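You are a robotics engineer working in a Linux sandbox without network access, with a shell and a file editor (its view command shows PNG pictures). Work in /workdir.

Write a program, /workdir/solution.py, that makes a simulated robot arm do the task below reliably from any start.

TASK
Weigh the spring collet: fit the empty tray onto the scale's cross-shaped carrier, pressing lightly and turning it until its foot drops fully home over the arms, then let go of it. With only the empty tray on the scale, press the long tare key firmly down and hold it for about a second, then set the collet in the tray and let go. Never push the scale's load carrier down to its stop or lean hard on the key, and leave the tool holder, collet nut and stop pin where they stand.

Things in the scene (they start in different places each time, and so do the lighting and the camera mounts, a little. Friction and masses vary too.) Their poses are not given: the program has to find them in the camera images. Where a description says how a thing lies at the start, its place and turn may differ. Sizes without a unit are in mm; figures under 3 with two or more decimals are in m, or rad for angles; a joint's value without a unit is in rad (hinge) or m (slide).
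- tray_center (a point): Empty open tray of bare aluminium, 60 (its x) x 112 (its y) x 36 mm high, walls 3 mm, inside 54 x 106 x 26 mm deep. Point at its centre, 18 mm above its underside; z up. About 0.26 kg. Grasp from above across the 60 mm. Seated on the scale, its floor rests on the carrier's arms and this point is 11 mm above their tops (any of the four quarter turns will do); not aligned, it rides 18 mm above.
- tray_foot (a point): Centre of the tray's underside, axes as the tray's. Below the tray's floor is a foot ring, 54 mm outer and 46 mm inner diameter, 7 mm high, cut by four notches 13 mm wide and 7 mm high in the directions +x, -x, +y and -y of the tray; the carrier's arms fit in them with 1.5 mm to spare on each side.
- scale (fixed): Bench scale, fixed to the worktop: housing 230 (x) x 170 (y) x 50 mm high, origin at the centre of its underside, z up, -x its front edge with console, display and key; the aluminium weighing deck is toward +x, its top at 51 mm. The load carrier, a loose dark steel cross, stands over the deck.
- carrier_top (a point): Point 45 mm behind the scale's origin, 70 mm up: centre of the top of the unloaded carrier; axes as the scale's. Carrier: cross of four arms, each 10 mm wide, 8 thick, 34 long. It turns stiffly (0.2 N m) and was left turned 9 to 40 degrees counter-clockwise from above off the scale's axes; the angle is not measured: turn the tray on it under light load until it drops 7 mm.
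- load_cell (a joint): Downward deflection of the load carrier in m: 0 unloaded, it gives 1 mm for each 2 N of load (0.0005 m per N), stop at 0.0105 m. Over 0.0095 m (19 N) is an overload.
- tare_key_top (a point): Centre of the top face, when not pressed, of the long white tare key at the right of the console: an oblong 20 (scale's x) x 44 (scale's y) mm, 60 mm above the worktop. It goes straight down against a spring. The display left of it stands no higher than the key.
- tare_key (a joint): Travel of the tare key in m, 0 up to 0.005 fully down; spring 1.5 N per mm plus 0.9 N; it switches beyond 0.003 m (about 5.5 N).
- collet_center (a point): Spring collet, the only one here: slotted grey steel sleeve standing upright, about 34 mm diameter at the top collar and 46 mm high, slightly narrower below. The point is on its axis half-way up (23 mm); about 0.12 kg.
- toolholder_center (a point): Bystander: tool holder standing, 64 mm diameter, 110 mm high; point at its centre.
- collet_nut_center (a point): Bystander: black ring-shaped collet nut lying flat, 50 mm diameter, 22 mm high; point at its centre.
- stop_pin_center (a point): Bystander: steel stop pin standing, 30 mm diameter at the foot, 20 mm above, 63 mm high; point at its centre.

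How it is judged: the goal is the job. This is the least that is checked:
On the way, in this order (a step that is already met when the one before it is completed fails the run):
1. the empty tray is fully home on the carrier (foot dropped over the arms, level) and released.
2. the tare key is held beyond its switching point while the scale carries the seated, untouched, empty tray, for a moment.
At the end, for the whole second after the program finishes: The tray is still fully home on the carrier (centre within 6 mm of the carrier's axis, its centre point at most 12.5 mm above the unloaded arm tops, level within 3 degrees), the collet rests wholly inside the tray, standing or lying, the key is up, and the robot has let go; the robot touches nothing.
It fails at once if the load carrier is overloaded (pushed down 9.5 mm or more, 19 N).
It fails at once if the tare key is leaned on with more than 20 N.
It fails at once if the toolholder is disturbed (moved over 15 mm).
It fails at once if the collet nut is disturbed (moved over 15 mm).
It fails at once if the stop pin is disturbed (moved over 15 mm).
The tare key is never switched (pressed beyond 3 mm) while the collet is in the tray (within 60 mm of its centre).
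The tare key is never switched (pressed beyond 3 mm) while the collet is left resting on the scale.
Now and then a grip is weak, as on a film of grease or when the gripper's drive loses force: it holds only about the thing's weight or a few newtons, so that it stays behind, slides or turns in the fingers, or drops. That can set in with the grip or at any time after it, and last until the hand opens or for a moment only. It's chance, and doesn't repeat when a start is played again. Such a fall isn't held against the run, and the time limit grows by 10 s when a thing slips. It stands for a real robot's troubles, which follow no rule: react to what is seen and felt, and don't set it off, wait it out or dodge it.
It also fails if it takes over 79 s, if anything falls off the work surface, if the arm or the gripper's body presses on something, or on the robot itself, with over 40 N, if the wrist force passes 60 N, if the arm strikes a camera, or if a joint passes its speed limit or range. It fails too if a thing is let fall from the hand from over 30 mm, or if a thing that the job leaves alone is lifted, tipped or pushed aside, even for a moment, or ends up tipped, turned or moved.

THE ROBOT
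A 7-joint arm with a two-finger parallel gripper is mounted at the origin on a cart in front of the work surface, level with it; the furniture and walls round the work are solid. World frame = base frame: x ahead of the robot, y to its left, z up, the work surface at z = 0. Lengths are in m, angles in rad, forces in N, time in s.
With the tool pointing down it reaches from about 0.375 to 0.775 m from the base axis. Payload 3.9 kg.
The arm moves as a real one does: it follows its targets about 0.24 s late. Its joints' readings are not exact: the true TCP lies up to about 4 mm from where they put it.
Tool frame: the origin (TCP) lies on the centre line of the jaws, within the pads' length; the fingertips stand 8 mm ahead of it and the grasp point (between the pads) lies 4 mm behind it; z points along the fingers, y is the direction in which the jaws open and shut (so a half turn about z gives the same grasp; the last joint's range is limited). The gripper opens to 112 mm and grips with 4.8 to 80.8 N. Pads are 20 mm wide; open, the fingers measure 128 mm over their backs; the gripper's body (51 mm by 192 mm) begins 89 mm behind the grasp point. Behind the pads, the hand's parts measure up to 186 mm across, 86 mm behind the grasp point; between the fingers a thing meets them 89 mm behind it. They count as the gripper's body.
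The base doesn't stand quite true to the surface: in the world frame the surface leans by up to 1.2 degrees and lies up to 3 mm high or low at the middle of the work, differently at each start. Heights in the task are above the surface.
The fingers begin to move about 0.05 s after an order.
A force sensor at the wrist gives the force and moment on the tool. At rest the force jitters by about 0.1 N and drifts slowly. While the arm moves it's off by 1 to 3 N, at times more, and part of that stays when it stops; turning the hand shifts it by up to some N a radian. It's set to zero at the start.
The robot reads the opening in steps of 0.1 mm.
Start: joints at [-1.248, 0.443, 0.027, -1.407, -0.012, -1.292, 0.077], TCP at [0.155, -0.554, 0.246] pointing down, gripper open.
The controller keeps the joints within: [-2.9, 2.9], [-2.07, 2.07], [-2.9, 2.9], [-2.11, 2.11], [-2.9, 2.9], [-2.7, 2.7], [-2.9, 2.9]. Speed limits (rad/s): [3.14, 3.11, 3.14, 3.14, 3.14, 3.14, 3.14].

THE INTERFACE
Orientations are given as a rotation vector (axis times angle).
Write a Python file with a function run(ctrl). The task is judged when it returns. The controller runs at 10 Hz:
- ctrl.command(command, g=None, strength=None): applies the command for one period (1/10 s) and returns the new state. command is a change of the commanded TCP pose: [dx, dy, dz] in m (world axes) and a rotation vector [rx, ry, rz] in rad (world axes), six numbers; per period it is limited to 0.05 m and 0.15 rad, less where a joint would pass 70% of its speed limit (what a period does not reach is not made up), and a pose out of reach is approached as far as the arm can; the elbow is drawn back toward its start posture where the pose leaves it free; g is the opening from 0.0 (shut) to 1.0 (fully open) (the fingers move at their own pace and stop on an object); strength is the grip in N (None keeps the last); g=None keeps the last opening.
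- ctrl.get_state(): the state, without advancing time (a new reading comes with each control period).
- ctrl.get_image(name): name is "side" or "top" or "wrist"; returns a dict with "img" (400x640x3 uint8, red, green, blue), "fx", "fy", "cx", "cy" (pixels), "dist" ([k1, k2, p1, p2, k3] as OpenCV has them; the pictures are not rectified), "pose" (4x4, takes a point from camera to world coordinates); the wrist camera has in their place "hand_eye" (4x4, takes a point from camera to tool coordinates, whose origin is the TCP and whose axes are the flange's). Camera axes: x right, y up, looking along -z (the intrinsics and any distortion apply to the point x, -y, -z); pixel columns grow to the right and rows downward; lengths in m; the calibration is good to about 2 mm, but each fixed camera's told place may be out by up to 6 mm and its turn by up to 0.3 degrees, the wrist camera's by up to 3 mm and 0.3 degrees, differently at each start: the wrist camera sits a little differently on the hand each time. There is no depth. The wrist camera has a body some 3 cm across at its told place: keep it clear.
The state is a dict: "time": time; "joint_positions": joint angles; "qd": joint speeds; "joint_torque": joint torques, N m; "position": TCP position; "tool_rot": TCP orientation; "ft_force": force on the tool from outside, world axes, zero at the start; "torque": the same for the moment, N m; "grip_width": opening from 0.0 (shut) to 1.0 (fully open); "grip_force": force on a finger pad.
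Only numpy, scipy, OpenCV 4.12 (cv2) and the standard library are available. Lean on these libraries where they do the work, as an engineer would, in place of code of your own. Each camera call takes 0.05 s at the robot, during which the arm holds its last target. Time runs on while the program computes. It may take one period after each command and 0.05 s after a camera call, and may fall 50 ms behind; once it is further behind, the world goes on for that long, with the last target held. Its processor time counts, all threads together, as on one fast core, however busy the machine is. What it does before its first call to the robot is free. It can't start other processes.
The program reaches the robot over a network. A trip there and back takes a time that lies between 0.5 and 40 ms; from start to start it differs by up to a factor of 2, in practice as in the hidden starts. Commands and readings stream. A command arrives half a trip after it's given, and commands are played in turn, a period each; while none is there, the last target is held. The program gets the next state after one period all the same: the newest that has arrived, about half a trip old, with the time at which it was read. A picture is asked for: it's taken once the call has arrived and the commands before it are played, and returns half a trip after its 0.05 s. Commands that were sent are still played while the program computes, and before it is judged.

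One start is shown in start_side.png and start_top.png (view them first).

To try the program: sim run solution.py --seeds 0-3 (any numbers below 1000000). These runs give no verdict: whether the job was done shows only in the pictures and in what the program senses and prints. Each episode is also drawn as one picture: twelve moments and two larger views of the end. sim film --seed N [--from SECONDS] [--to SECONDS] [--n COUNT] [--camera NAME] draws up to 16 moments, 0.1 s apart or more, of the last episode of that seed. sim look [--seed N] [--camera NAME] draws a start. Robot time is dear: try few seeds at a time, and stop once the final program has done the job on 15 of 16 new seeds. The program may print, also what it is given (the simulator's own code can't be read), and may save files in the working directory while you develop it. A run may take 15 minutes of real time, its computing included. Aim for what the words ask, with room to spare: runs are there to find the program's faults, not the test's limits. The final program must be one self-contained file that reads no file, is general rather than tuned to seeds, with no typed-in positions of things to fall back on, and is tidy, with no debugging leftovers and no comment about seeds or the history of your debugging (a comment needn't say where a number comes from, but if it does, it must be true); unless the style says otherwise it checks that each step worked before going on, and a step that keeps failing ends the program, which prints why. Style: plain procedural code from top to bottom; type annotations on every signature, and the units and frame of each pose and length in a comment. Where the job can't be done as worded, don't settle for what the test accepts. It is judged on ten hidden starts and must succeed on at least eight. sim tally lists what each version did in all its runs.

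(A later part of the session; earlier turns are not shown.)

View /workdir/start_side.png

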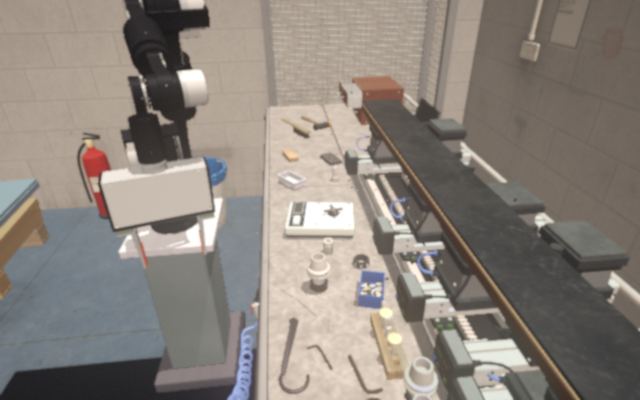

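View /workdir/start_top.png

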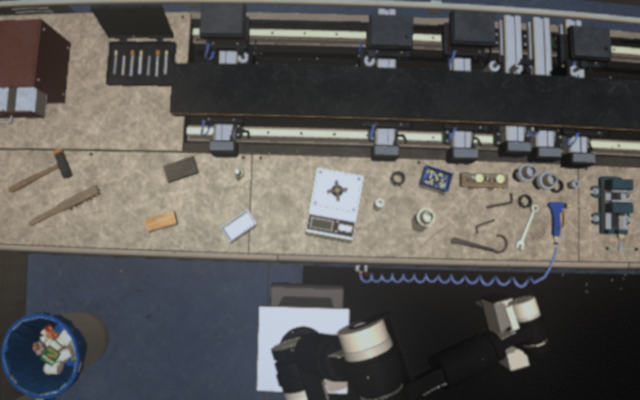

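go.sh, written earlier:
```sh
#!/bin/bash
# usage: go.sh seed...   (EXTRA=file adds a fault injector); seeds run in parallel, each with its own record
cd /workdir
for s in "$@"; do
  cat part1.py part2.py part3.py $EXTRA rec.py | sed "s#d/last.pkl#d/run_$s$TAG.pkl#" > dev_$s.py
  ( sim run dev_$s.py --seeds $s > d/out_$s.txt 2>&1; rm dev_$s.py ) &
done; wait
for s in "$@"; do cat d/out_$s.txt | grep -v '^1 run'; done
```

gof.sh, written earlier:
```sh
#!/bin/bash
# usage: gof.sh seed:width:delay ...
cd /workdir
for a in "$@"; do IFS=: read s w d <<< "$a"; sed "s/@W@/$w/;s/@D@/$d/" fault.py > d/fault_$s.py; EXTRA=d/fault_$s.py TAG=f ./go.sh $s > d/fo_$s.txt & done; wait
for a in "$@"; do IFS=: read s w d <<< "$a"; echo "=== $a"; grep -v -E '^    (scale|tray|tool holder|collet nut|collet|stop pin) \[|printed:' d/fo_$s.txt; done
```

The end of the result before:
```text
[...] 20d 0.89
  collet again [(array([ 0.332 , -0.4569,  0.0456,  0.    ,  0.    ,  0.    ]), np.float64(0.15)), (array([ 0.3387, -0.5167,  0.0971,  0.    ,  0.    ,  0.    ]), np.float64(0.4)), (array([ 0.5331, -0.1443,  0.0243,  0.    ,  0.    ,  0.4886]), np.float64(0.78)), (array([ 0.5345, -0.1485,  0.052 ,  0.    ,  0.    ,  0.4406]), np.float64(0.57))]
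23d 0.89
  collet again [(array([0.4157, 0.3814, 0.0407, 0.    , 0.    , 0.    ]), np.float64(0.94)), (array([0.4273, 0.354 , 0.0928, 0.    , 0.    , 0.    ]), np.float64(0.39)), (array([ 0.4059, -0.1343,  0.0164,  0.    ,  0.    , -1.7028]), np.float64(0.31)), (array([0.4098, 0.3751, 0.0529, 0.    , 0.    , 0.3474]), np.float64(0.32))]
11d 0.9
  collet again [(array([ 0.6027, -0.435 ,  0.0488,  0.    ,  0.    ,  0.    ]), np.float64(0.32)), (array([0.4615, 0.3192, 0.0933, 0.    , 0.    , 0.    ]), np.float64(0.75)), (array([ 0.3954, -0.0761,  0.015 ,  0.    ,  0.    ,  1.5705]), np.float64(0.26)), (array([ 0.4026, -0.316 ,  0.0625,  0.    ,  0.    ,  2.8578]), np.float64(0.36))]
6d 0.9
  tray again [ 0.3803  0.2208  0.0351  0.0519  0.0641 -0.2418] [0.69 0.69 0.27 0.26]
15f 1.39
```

```bash
cd /workdir && cat -n src.py | sed -n 1,480p
```

```bash
cd /workdir && cat -n src.py | sed -n 480,1000p
```

```bash
cd /workdir && ls; ls d; cat go.sh gof.sh rec.py off.py t.py t3.py peaks.py; nproc
```

```text
     1	"""Weigh the spring collet: seat the tray on the scale, tare, and set the collet in the tray.
     2	
     3	Everything is found with the wrist camera, by fitting edge models to its pictures. The carrier,
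     4	the key and the tray's floor are met by feel, with the wrist force sensor.
     5	
     6	Lengths are in m, angles in rad, forces in N and times in s.
     7	A "frame" is a 4 x 4 transform; a "pose" is the same as [x, y, z, roll, pitch, yaw].
     8	An "edge model" is an N x 2 x 3 array of short segments in a thing's own frame, each with its
     9	brighter side on its left as seen from above.
    10	The "yaw" of the hand is the heading of the tool's x axis in the world, fingers pointing down.
    11	"""
    12	from dataclasses import dataclass
    13	from typing import Any, NamedTuple, Optional, Sequence
    14	
    15	import cv2
    16	import numpy as np
    17	from scipy.optimize import least_squares
    18	from scipy.spatial.transform import Rotation
    19	
    20	# The hand.
    21	FULL_OPENING = 0.112                # m
    22	FINGERTIP = 0.008                   # m, tool z of the fingertips
    23	HAND_ROW = 286                      # px; the hand hides the wrist picture below this row
    24	GRIP, SOFT_GRIP = 40.0, 8.0         # N
    25	JAW_PLAYS = (0.015, 0.009)          # m, by which the jaws open wider than a thing: usual, tight
    26	
    27	# The arm.
    28	PERIOD = 0.1                        # s
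    29	FAST, CARRY, SLOW = 0.42, 0.28, 0.08    # m/s
    30	TURN_SPEED = 1.3                    # rad/s
    31	REACH = 0.775                       # m from the base axis
    32	TRAVEL_HEIGHT = 0.150               # m, world z of the TCP; the fingers clear the tool holder
    33	SURVEY_X, SURVEY_Z = 0.465, 0.425   # m, world; from here the camera sees the bench's whole depth
    34	SURVEY_YS = (-0.28, 0.02, 0.32)     # m, world; and from these the length that is within reach
    35	MAX_LEAD = 0.0035                   # m, of the command over the hand while it feels for contact
    36	
    37	# Sizes of the things (m); heights are above the work surface.
    38	CONSOLE_TOP, KEY_TOP, CARRIER_TOP = 0.051, 0.060, 0.070
    39	TRAY_LENGTH, TRAY_WIDTH, TRAY_HEIGHT, TRAY_DEPTH = 0.112, 0.060, 0.036, 0.026
    40	FOOT_HEIGHT = 0.007
    41	COLLET_WIDTH, COLLET_HEIGHT = 0.031, 0.046      # the width is that of its top face
    42	HOLDER_HEIGHT, NUT_HEIGHT, PIN_HEIGHT = 0.110, 0.022, 0.063
    43	
    44	# Places on the scale (m, scale's axes, from the centre of the console's black panel).
    45	CARRIER_AT = np.array([0.1235, 0.0, CARRIER_TOP - CONSOLE_TOP])
    46	KEY_AT = np.array([0.0, -0.050, KEY_TOP - CONSOLE_TOP])
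    47	HOUSING_AT = np.array([0.079, 0.0, 0.0])
    48	
    49	# Seen less true place of the held tray, of which the camera sees only one end (m, tray's axes).
    50	HELD_TRAY_ERROR = np.array([0.001, 0.0003, 0.0])
    51	
    52	CARRIER_RATE, KEY_RATE = 2000.0, 1500.0     # N/m
    53	TURNING_LOAD = 4.5                  # N on the carrier while the tray is turned
    54	COLLET_LOAD = 2.5                   # N on the tray's floor when the collet is set down
    55	KEY_LOAD = 9.6                      # N; the key reaches its stop at 8.4 N
    56	
    57	ATTEMPTS = 4
    58	
    59	
    60	class JobError(Exception):
    61	    """A step of the job cannot be done."""
    62	
    63	
    64	# ------------------------------------------------------------------------- frames and poses
    65	
    66	def frame_of(pose: np.ndarray) -> np.ndarray:
    67	    """Frame of a pose (m, rad)."""
    68	    frame = np.eye(4)
    69	    frame[:3, :3] = Rotation.from_euler("xyz", pose[3:]).as_matrix()
    70	    frame[:3, 3] = pose[:3]
    71	    return frame
    72	
    73	
    74	def pose_of(frame: np.ndarray) -> np.ndarray:
    75	    """Pose (m, rad) of a frame."""
    76	    return np.r_[frame[:3, 3], Rotation.from_matrix(frame[:3, :3]).as_euler("xyz")]
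    77	
    78	
    79	def level_pose(point: Sequence[float], yaw: float = 0.0) -> np.ndarray:
    80	    """Level pose at a point (m), turned by yaw (rad)."""
    81	    return np.array([*point, 0.0, 0.0, yaw])
    82	
    83	
    84	def hand_frame(point: Sequence[float], yaw: float) -> np.ndarray:
    85	    """Tool frame with the TCP at a point (m), the fingers down and the hand at yaw (rad)."""
    86	    return frame_of(np.array([*point, np.pi, 0.0, yaw]))
    87	
    88	
    89	def apply(matrix: np.ndarray, points: np.ndarray) -> np.ndarray:
    90	    """Points (m) taken through a frame or a 3 x 4 camera matrix."""
    91	    return points @ matrix[:3, :3].T + matrix[:3, 3]
    92	
    93	
    94	def shifted(frame: np.ndarray, shift: Sequence[float]) -> np.ndarray:
    95	    """A frame (world) moved by shift (m, world axes)."""
    96	    moved = frame.copy()
    97	    moved[:3, 3] += shift
    98	    return moved
    99	
   100	
   101	def at_height(frame: np.ndarray, height: float) -> np.ndarray:
   102	    """A frame (world) moved up or down to height (m, world z)."""
   103	    return shifted(frame, (0, 0, height - frame[2, 3]))
   104	
   105	
   106	def difference(start: np.ndarray, end: np.ndarray) -> np.ndarray:
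   107	    """Shift (m) and rotation vector (rad) from one frame to another, in their parent's axes."""
   108	    return np.r_[end[:3, 3] - start[:3, 3],
   109	                 Rotation.from_matrix(end[:3, :3] @ start[:3, :3].T).as_rotvec()]
   110	
   111	
   112	def between(start: np.ndarray, end: np.ndarray, share: float) -> np.ndarray:
   113	    """The frame (world) a share of the way from one frame to another."""
   114	    change = share * difference(start, end)
   115	    frame = shifted(start, change[:3])
   116	    frame[:3, :3] = Rotation.from_rotvec(change[3:]).as_matrix() @ start[:3, :3]
   117	    return frame
   118	
   119	
   120	def nearest_turn(yaw: float, period: float, wanted: float) -> float:
   121	    """Of the angles yaw + k * period (rad), the one nearest to wanted."""
   122	    return yaw + period * round((wanted - yaw) / period)
   123	
   124	
   125	# ------------------------------------------------------------------------------ edge models
   126	
   127	def polyline(corners: Sequence[Sequence[float]], spacing: float = 0.003) -> np.ndarray:
   128	    """Edge model along the corners (m, thing's frame), in segments of about spacing (m)."""
   129	    points = np.array(corners, float)
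   130	    pieces = []
   131	    for start, end in zip(points[:-1], points[1:]):
   132	        cuts = np.linspace(start, end, max(2, round(np.linalg.norm(end - start) / spacing) + 1))
   133	        pieces.append(np.stack([cuts[:-1], cuts[1:]], axis=1))
   134	    return np.concatenate(pieces)
   135	
   136	
   137	def oblong(size_x: float, size_y: float, centre: Sequence[float] = (0, 0, 0)) -> np.ndarray:
   138	    """Edge model of a bright rectangle (m, thing's frame)."""
   139	    signs = np.array([[1, 1, 0], [-1, 1, 0], [-1, -1, 0], [1, -1, 0], [1, 1, 0]])
   140	    return polyline(signs * [size_x / 2, size_y / 2, 0] + centre)
   141	
   142	
   143	def disc(diameter: float, z: float = 0.0) -> np.ndarray:
   144	    """Edge model of a bright disc round the z axis (m, thing's frame)."""
   145	    angles = np.linspace(0, 2 * np.pi, round(diameter * 1200) + 1)
   146	    return polyline(np.c_[np.cos(angles), np.sin(angles), 0 * angles] * diameter / 2 + [0, 0, z])
   147	
   148	
   149	def dark(model: np.ndarray) -> np.ndarray:
   150	    """The same edges with their bright and dark sides swapped."""
   151	    return model[:, ::-1]
   152	
   153	
   154	def footprint(model: np.ndarray, pose: np.ndarray) -> np.ndarray:
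   155	    """Outline (m, world x and y) of a one-loop edge model at a pose (world)."""
   156	    return apply(frame_of(pose), model[:, 0])[:, :2]
   157	
   158	
   159	def inside(outline: np.ndarray, point: np.ndarray) -> bool:
   160	    """Whether a point lies within an outline (both m, world x and y)."""
   161	    return cv2.pointPolygonTest(outline.astype(np.float32), tuple(point), False) > 0
   162	
   163	
   164	# The things as the camera sees them (m). A thing's origin is the centre of its top face, but the
   165	# scale's is on its console and the lying collet's on its axis. The tray's x is along its length.
   166	SCALE = np.concatenate([dark(oblong(0.052, 0.160)), oblong(0.020, 0.044, KEY_AT)])
   167	CARRIER_ARM = dark(polyline([[0.020, -0.005, 0], [0.0338, -0.005, 0], [0.0338, 0.005, 0],
   168	                             [0.020, 0.005, 0]], 0.0015))
   169	CARRIER = np.concatenate([apply(frame_of(level_pose((0, 0, 0), k * np.pi / 2)), CARRIER_ARM)
   170	                          for k in range(4)])
   171	CARRIER_DOT = disc(0.008)
   172	TRAY = np.concatenate([oblong(0.113, 0.0606), dark(oblong(0.105, 0.0526))])
   173	STANDING_COLLET = np.concatenate([disc(COLLET_WIDTH), dark(disc(0.016))])
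   174	LYING_COLLET = polyline([[0.023, -0.015, 0], [0.023, 0.015, 0], [-0.023, 0.0115, 0],
   175	                         [-0.023, -0.0115, 0], [0.023, -0.015, 0]], 0.002)
   176	HOLDER = np.concatenate([disc(0.038), dark(disc(0.030)), disc(0.0635, -0.037)])
   177	NUT = np.concatenate([dark(disc(0.049)), disc(0.031)[::3]])
   178	PIN = np.concatenate([disc(0.020), disc(0.030, -0.045)[::2]])
   179	
   180	# The red pads with the jaws fully open, as the camera sees them (m, tool frame).
   181	PADS = np.concatenate([polyline(corners, 0.0015) for corners in (
   182	    [[0.002, 0.0602, -0.0424], [0.0081, 0.0602, -0.0424], [0.0081, 0.0602, 0.0078]],
   183	    [[0.0081, 0.056, 0.0082], [-0.0081, 0.056, 0.0082]],
   184	    [[0.0081, -0.0602, 0.0078], [0.0081, -0.0602, -0.0425], [0.002, -0.0602, -0.0425]],
   185	    [[-0.0081, -0.056, 0.0017], [0.0081, -0.056, 0.0017]])])
   186	
   187	# Yaws (rad) at which to try a model.
   188	NO_TURN = np.zeros(1)
   189	HALF_TURN = np.radians(np.arange(-90, 90, 4))
   190	FULL_TURN = np.radians(np.arange(-180, 180, 10))
   191	
   192	
   193	class Posture(NamedTuple):
   194	    """A way in which the collet can rest."""
   195	    model: np.ndarray
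   196	    height: float                   # m, of the model's origin above what it rests on
   197	    grip_at: Sequence[float]        # m, model's frame; where the TCP goes
   198	    yaws: np.ndarray                # rad
   199	
   200	
   201	STANDING = Posture(STANDING_COLLET, COLLET_HEIGHT, (0, 0, -0.015), NO_TURN)
   202	LYING = Posture(LYING_COLLET, 0.015, (0.005, 0, 0.002), FULL_TURN)
   203	
   204	
   205	# ----------------------------------------------------------------------------------- vision
   206	
   207	class View(NamedTuple):
   208	    """An undistorted wrist picture."""
   209	    rgb: np.ndarray
   210	    level: np.ndarray               # the channel in which edges are sought
   211	    slope: np.ndarray               # its relative gradient, per pixel
   212	    clear: np.ndarray               # 1 where the hand does not hide the scene
   213	    matrix: np.ndarray              # 3 x 4, from a point (m, world) to its pixel
   214	    eye: np.ndarray                 # the camera's position (m, world)
   215	    tool: np.ndarray                # the tool frame (m, world)
   216	    reversed_worth: float = 0.0     # how much an edge counts whose bright side is the wrong one
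   217	
   218	
   219	def pixels(matrix: np.ndarray, points: np.ndarray) -> np.ndarray:
   220	    """Pixel coordinates of points (m, world) under a camera matrix."""
   221	    image_points = apply(matrix, points)
   222	    return image_points[..., :2] / image_points[..., 2:]
   223	
   224	
   225	def sample(image: np.ndarray, where: np.ndarray) -> np.ndarray:
   226	    """An image's values at a 2-D array of pixel coordinates; zero outside the picture."""
   227	    return cv2.remap(image, where.astype(np.float32), None, cv2.INTER_LINEAR)
   228	
   229	
   230	def slope_of(level: np.ndarray) -> np.ndarray:
   231	    """Relative gradient of an image, per pixel: much the same in light and in shade."""
   232	    logarithm = cv2.log(level + 15)
   233	    return cv2.merge([cv2.Sobel(logarithm, -1, 1, 0), cv2.Sobel(logarithm, -1, 0, 1)]) / 8
   234	
   235	
   236	def blank_out(view: View, points: np.ndarray) -> None:
   237	    """Make a view blind where it shows the convex hull of the points (m, world)."""
   238	    outline = cv2.convexHull(np.round(pixels(view.matrix, points)).astype(np.int32))
   239	    cv2.fillConvexPoly(view.clear, outline, 0)
   240	
   241	
   242	def make_view(shot: dict, tool: np.ndarray, mount_fix: np.ndarray, opening: float) -> View:
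   243	    """View of a wrist picture taken at a tool frame (world) with the jaws at opening (m).
   244	
   245	    mount_fix (m, tool frame) takes the camera from its told place to its true one.
   246	    """
   247	    intrinsics = np.array([[shot["fx"], 0, shot["cx"]], [0, shot["fy"], shot["cy"]], [0, 0, 1]])
   248	    rgb = cv2.undistort(shot["img"], intrinsics, np.array(shot["dist"])).astype(np.float32)
   249	    level = cv2.GaussianBlur(cv2.cvtColor(rgb, cv2.COLOR_RGB2GRAY), (0, 0), 0.6)
   250	    camera = tool @ mount_fix @ shot["hand_eye"]
   251	    matrix = intrinsics @ np.diag([1, -1, -1]) @ np.linalg.inv(camera)[:3]
   252	    view = View(rgb, level, slope_of(level), np.zeros_like(level), matrix, camera[:3, 3], tool)
   253	    view.clear[3:HAND_ROW, 3:-3] = 1
   254	    # A finger's profile (m): outward from its pad, and tool z.
   255	    profile = ((-0.001, 0.010), (0.010, 0.010), (0.020, -0.030), (0.020, -0.080), (-0.001, -0.080))
   256	    for side in (-1, 1):
   257	        finger = [[x, side * (opening / 2 + y), z] for x in (-0.012, 0.012) for y, z in profile]
   258	        blank_out(view, apply(tool, np.array(finger)))
   259	    return view
   260	
   261	
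   262	def by_redness(view: View) -> View:
   263	    """The view with edges sought in colour: the pads and the carrier's dot show bright."""
   264	    red, _, blue = cv2.split(cv2.GaussianBlur(view.rgb, (0, 0), 0.6))
   265	    level = np.maximum(255 * (red - blue) / (red + blue + 20), 0) + 40
   266	    return view._replace(level=level, slope=slope_of(level))
   267	
   268	
   269	def edges_in_picture(view: View, edges: np.ndarray) -> tuple[np.ndarray, np.ndarray]:
   270	    """Middles (px) of edges (m, world) in a view, and unit normals to their bright sides."""
   271	    ends = pixels(view.matrix, edges)
   272	    along = ends[:, 1] - ends[:, 0]
   273	    return ends.mean(axis=1), along[:, ::-1] * [1, -1] / np.linalg.norm(along, axis=1)[:, None]
   274	
   275	
   276	def seek_edges(view: View, edges: np.ndarray,
   277	               span: int) -> tuple[np.ndarray, np.ndarray, np.ndarray]:
   278	    """Seek each edge (m, world) up to span pixels to either side of where it should be.
   279	
   280	    Gives where it was found (px), its normal, and a weight that is 0 if it was not found.
   281	    """
   282	    middles, normals = edges_in_picture(view, edges)
   283	    steps = np.arange(-2 * span - 1, 2 * span + 2) / 2
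   284	    across = middles[:, None] + steps[:, None] * normals[:, None]
   285	    levels = sample(view.level, across)
   286	    rises = (levels[:, 2:] - levels[:, :-2]) / (levels.mean(axis=1, keepdims=True) + 15)
   287	    rises = np.maximum(rises, -view.reversed_worth ** 3 * rises)
   288	    peak = rises[:, 1:-1].argmax(axis=1) + 1
   289	    before, top, after = (rises[np.arange(len(peak)), peak + k] for k in (-1, 0, 1))
   290	    found = (top > 0.025) & (top >= before) & (top >= after)
   291	    found &= sample(view.clear, across).min(axis=1) > 0.99
   292	    offset = steps[peak + 1] + found * (after - before) / (8 * top - 4 * (before + after) + 1e-9)
   293	    return middles + offset[:, None] * normals, normals, found * np.minimum(top / 0.08, 1)
   294	
   295	
   296	def support(views: Sequence[View], model: np.ndarray, pose: np.ndarray) -> float:
   297	    """How well the views bear out a model at a pose (world): 1 if all its edges show clearly."""
   298	    edges = apply(frame_of(pose), model)
   299	    total, count = 0.0, 0
   300	    for view in views:
   301	        middles, normals = edges_in_picture(view, edges)
   302	        across = middles[:, None] + np.array([-0.7, 0, 0.7])[:, None] * normals[:, None]
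   303	        slope = sample(view.slope, across)
   304	        cosine = (slope * normals[:, None]).sum(axis=2) / np.sqrt((slope ** 2).sum(axis=2) + 0.015 ** 2)
   305	        worth = cosine ** 6 * np.where(cosine > 0, 1, view.reversed_worth)
   306	        in_sight = sample(view.clear, across).min(axis=1) > 0.99
   307	        total += worth[in_sight].max(axis=1).sum()
   308	        count += in_sight.sum()
   309	    return total / max(count, len(model) / 2)
   310	
   311	
   312	def fit(views: Sequence[View], model: np.ndarray, guess: np.ndarray, doubt: Sequence[float],
   313	        spans: Sequence[int]) -> np.ndarray:
   314	    """Pose (world) that lays a model on the views' edges, sought over each span (px) in turn.
   315	
   316	    doubt (m, rad) is the uncertainty of each number of the guessed pose; 0 keeps it fixed.
   317	    """
   318	    freedom = np.diag(doubt)[np.array(doubt) > 0]
   319	    change = np.zeros(len(freedom))
   320	
   321	    def misfit(trial: np.ndarray, matches: list) -> np.ndarray:
   322	        points = apply(frame_of(guess + trial @ freedom), model.mean(axis=1))
   323	        gaps = np.concatenate([weights * ((pixels(view.matrix, points) - found) * normals).sum(axis=1)
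   324	                               for view, (found, normals, weights) in zip(views, matches)])
   325	        return np.r_[gaps / np.sqrt(np.hypot(1, gaps / 0.4)), trial]    # stray edges count less
   326	
   327	    for span in spans:
   328	        edges = apply(frame_of(guess + change @ freedom), model)
   329	        matches = [seek_edges(view, edges, span) for view in views]
   330	        change = least_squares(misfit, change, ftol=1e-3, args=(matches,)).x
   331	    return guess + change @ freedom
   332	
   333	
   334	def refit(view: View, model: np.ndarray, guesses: Sequence[np.ndarray],
   335	          doubt: Sequence[float]) -> tuple[np.ndarray, float]:
   336	    """Pose (world) and support of a model seen from close by, near one of the guessed poses.
   337	
   338	    Shadows and a bright background can reverse edges, so in the end those count too. The first
   339	    guess is preferred. doubt (m, rad) is the uncertainty of each guess.
   340	    """
   341	    lenient = [view._replace(reversed_worth=0.8)]
   342	    starts = [guesses[0]] + [fit([view], model, guess, doubt, (8, 5, 3)) for guess in guesses]
   343	    poses = [fit(lenient, model, start, doubt, (2, 2)) for start in starts]
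   344	    qualities = [support(lenient, model, pose) for pose in poses]
   345	    best = 0 if qualities[0] > max(qualities) - 0.03 else int(np.argmax(qualities))
   346	    return poses[best], qualities[best]
   347	
   348	
   349	def match_peaks(view: View, model: np.ndarray, centre: np.ndarray, half_size: Sequence[float],
   350	                yaws: np.ndarray, cell: float) -> list[np.ndarray]:
   351	    """Level poses (world), best first, at which a model's top edges match a view.
   352	
   353	    They are sought at the yaws (rad) on a level grid of cells (m) that reaches half_size (m,
   354	    world x and y) to either side of centre (m, world).
   355	    """
   356	    top = model[np.abs(model[:, 0, 2]) < 1e-6]
   357	    rim = int(np.linalg.norm(top, axis=2).max() / cell) + 2
   358	    cells = np.round(np.array(half_size) / cell).astype(int)
   359	    corner = centre[:2] - (cells + rim) * cell
   360	    plane = view.matrix @ [[cell, 0, corner[0]], [0, cell, corner[1]], [0, 0, centre[2]], [0, 0, 1]]
   361	    level, clear = (cv2.warpPerspective(image, plane, 2 * (cells + rim) + 1,
   362	                                        flags=cv2.INTER_LINEAR | cv2.WARP_INVERSE_MAP)
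   363	                    for image in (view.level, view.clear))
   364	    slope = slope_of(cv2.GaussianBlur(level, (0, 0), 0.6))
   365	    slope *= (cv2.erode(clear, None) / (np.linalg.norm(slope, axis=2) + 0.05))[..., None]
   366	    scores = []
   367	    for yaw in yaws:
   368	        turned = apply(frame_of(level_pose((0, 0, 0), yaw)), top)[..., :2]
   369	        column, row = np.round(turned.mean(axis=1) / cell + rim).astype(int).T
   370	        template = np.zeros((2 * rim + 1, 2 * rim + 1, 2), np.float32)
   371	        np.add.at(template, (row, column), (turned[:, 1] - turned[:, 0])[:, ::-1] * [-1, 1])
   372	        scores.append(cv2.matchTemplate(slope, template, cv2.TM_CCORR))
   373	    best, best_yaw = np.max(scores, axis=0), yaws[np.argmax(scores, axis=0)]
   374	    rows, columns = np.nonzero(best == cv2.dilate(best, np.ones((7, 7))))
   375	    return [level_pose(centre + [*(np.array([columns[i], rows[i]]) - cells) * cell, 0],
   376	                       best_yaw[rows[i], columns[i]])
   377	            for i in np.argsort(-best[rows, columns])[:25]]
   378	
   379	
   380	def find(views: Sequence[View], model: np.ndarray, height: float, yaws: np.ndarray,
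   381	         taken: Sequence[np.ndarray], earlier: Sequence[View] = ()) -> tuple[np.ndarray, float]:
   382	    """Best level pose (world), and its support, of a model at about height (m, world z).
   383	
   384	    It cannot be within the taken outlines (m, world x and y), and support that it has in the
   385	    earlier views as well does not count.
   386	    """
   387	    def merit(pose: np.ndarray, seen_in: Sequence[View]) -> float:
   388	        return support(seen_in, model, pose) - (support(earlier, model, pose) if earlier else 0)
   389	
   390	    starts = []
   391	    for view in views:
   392	        below = np.array([view.eye[0] - 0.04, view.eye[1], height])
   393	        peaks = [peak for peak in match_peaks(view, model, below, (0.16, 0.34), yaws, 0.002)
   394	                 if np.hypot(*peak[:2]) < REACH and not any(inside(other, peak[:2]) for other in taken)]
   395	        for peak in sorted(peaks, key=lambda pose: -merit(pose, [view]))[:5]:
   396	            sight = np.r_[(view.eye - peak[:3]) / (view.eye[2] - height), 0, 0, 0]
   397	            starts.append(max(((merit(peak + rise * sight, views) - 5 * abs(rise), peak + rise * sight)
   398	                               for rise in np.linspace(-0.012, 0.012, 9)), key=lambda start: start[0]))
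   399	    doubt = (0.01, 0.01, 0.002, 0, 0, 0.1 * (len(yaws) > 1))
   400	    poses = [fit(views, model, pose, doubt, (3, 2))
   401	             for _, pose in sorted(starts, key=lambda start: -start[0])[:3]]
   402	    return max(((pose, merit(pose, views)) for pose in poses), key=lambda found: found[1],
   403	               default=(np.zeros(6), 0.0))
   404	
   405	
   406	# ----------------------------------------------------------------------------------- motion
   407	
   408	@dataclass
   409	class Robot:
   410	    """The controller, and what the program remembers about it."""
   411	    ctrl: Any
   412	    state: dict
   413	    sent: np.ndarray                # the tool frame as last commanded (m, world)
   414	    goal: np.ndarray                # the tool frame that is wanted (m, world)
   415	    trim: np.ndarray                # added to the goal so that the readings meet it (m, world axes)
   416	    mount_fix: np.ndarray           # from the camera's told place to its true one (m, tool frame)
   417	    strength: float = GRIP          # N
   418	
   419	
   420	def tool_frame(state: dict) -> np.ndarray:
   421	    """The tool frame (m, world) as the robot reads it."""
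   422	    frame = shifted(np.eye(4), state["position"])
   423	    frame[:3, :3] = Rotation.from_rotvec(state["tool_rot"]).as_matrix()
   424	    return frame
   425	
   426	
   427	def opening_of(robot: Robot) -> float:
   428	    """The gap between the pads (m)."""
   429	    return robot.state["grip_width"] * FULL_OPENING
   430	
   431	
   432	def holding(robot: Robot, width: float) -> bool:
   433	    """Whether the jaws stand at about a thing's width (m)."""
   434	    return abs(opening_of(robot) - width) < 0.005
   435	
   436	
   437	def step(robot: Robot, goal: np.ndarray, opening: Optional[float] = None) -> None:
   438	    """Command a tool frame (m, world), and a jaw opening (m), for one period."""
   439	    target = shifted(goal, robot.trim)
   440	    robot.state = robot.ctrl.command(difference(robot.sent, target),
   441	                                     None if opening is None else opening / FULL_OPENING,
   442	                                     robot.strength)
   443	    robot.sent, robot.goal = target, goal
   444	
   445	
   446	def path_to(robot: Robot, goal: np.ndarray, speed: float) -> list[np.ndarray]:
   447	    """Tool frames (m, world), one per period, on a smooth straight way to goal at speed (m/s)."""
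   448	    change = difference(robot.goal, goal)
   449	    duration = max(np.linalg.norm(change[:3]) / speed, np.linalg.norm(change[3:]) / TURN_SPEED)
   450	    pace = np.convolve(np.ones(int(duration / PERIOD) + 1), [1, 2, 2, 1])
   451	    return [between(robot.goal, goal, share) for share in np.cumsum(pace) / pace.sum()]
   452	
   453	
   454	def move(robot: Robot, goal: np.ndarray, speed: float = FAST, opening: Optional[float] = None) -> None:
   455	    """Go straight to a tool frame (m, world) at speed (m/s), setting the jaws' opening (m)."""
   456	    for frame in path_to(robot, goal, speed):
   457	        step(robot, frame, opening)
   458	
   459	
   460	def rise(robot: Robot, height: float) -> None:
   461	    """Go straight up until the TCP is at height (m, world z) or above."""
   462	    if robot.goal[2, 3] < height:
   463	        move(robot, at_height(robot.goal, height))
   464	
   465	
   466	def settle(robot: Robot, tolerance: float) -> None:
   467	    """Wait, for 1.5 s at most, until the TCP rests within tolerance (m) of its goal."""
   468	    for count in range(15):
   469	        before = robot.state["position"]
   470	        step(robot, robot.goal)
   471	        error = robot.goal[:3, 3] - robot.state["position"]
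   472	        drift = np.linalg.norm(robot.state["position"] - before)
   473	        if drift < 0.0004 and np.linalg.norm(error) < 0.0015:
   474	            robot.trim = robot.trim + 0.1 * error
   475	        if count >= 3 and np.linalg.norm(error) < tolerance and drift < tolerance / 3:
   476	            return
   477	
   478	
   479	def set_jaws(robot: Robot, opening: float) -> None:
   480	    """Move the jaws toward an opening (m) and wait until they stop."""
```

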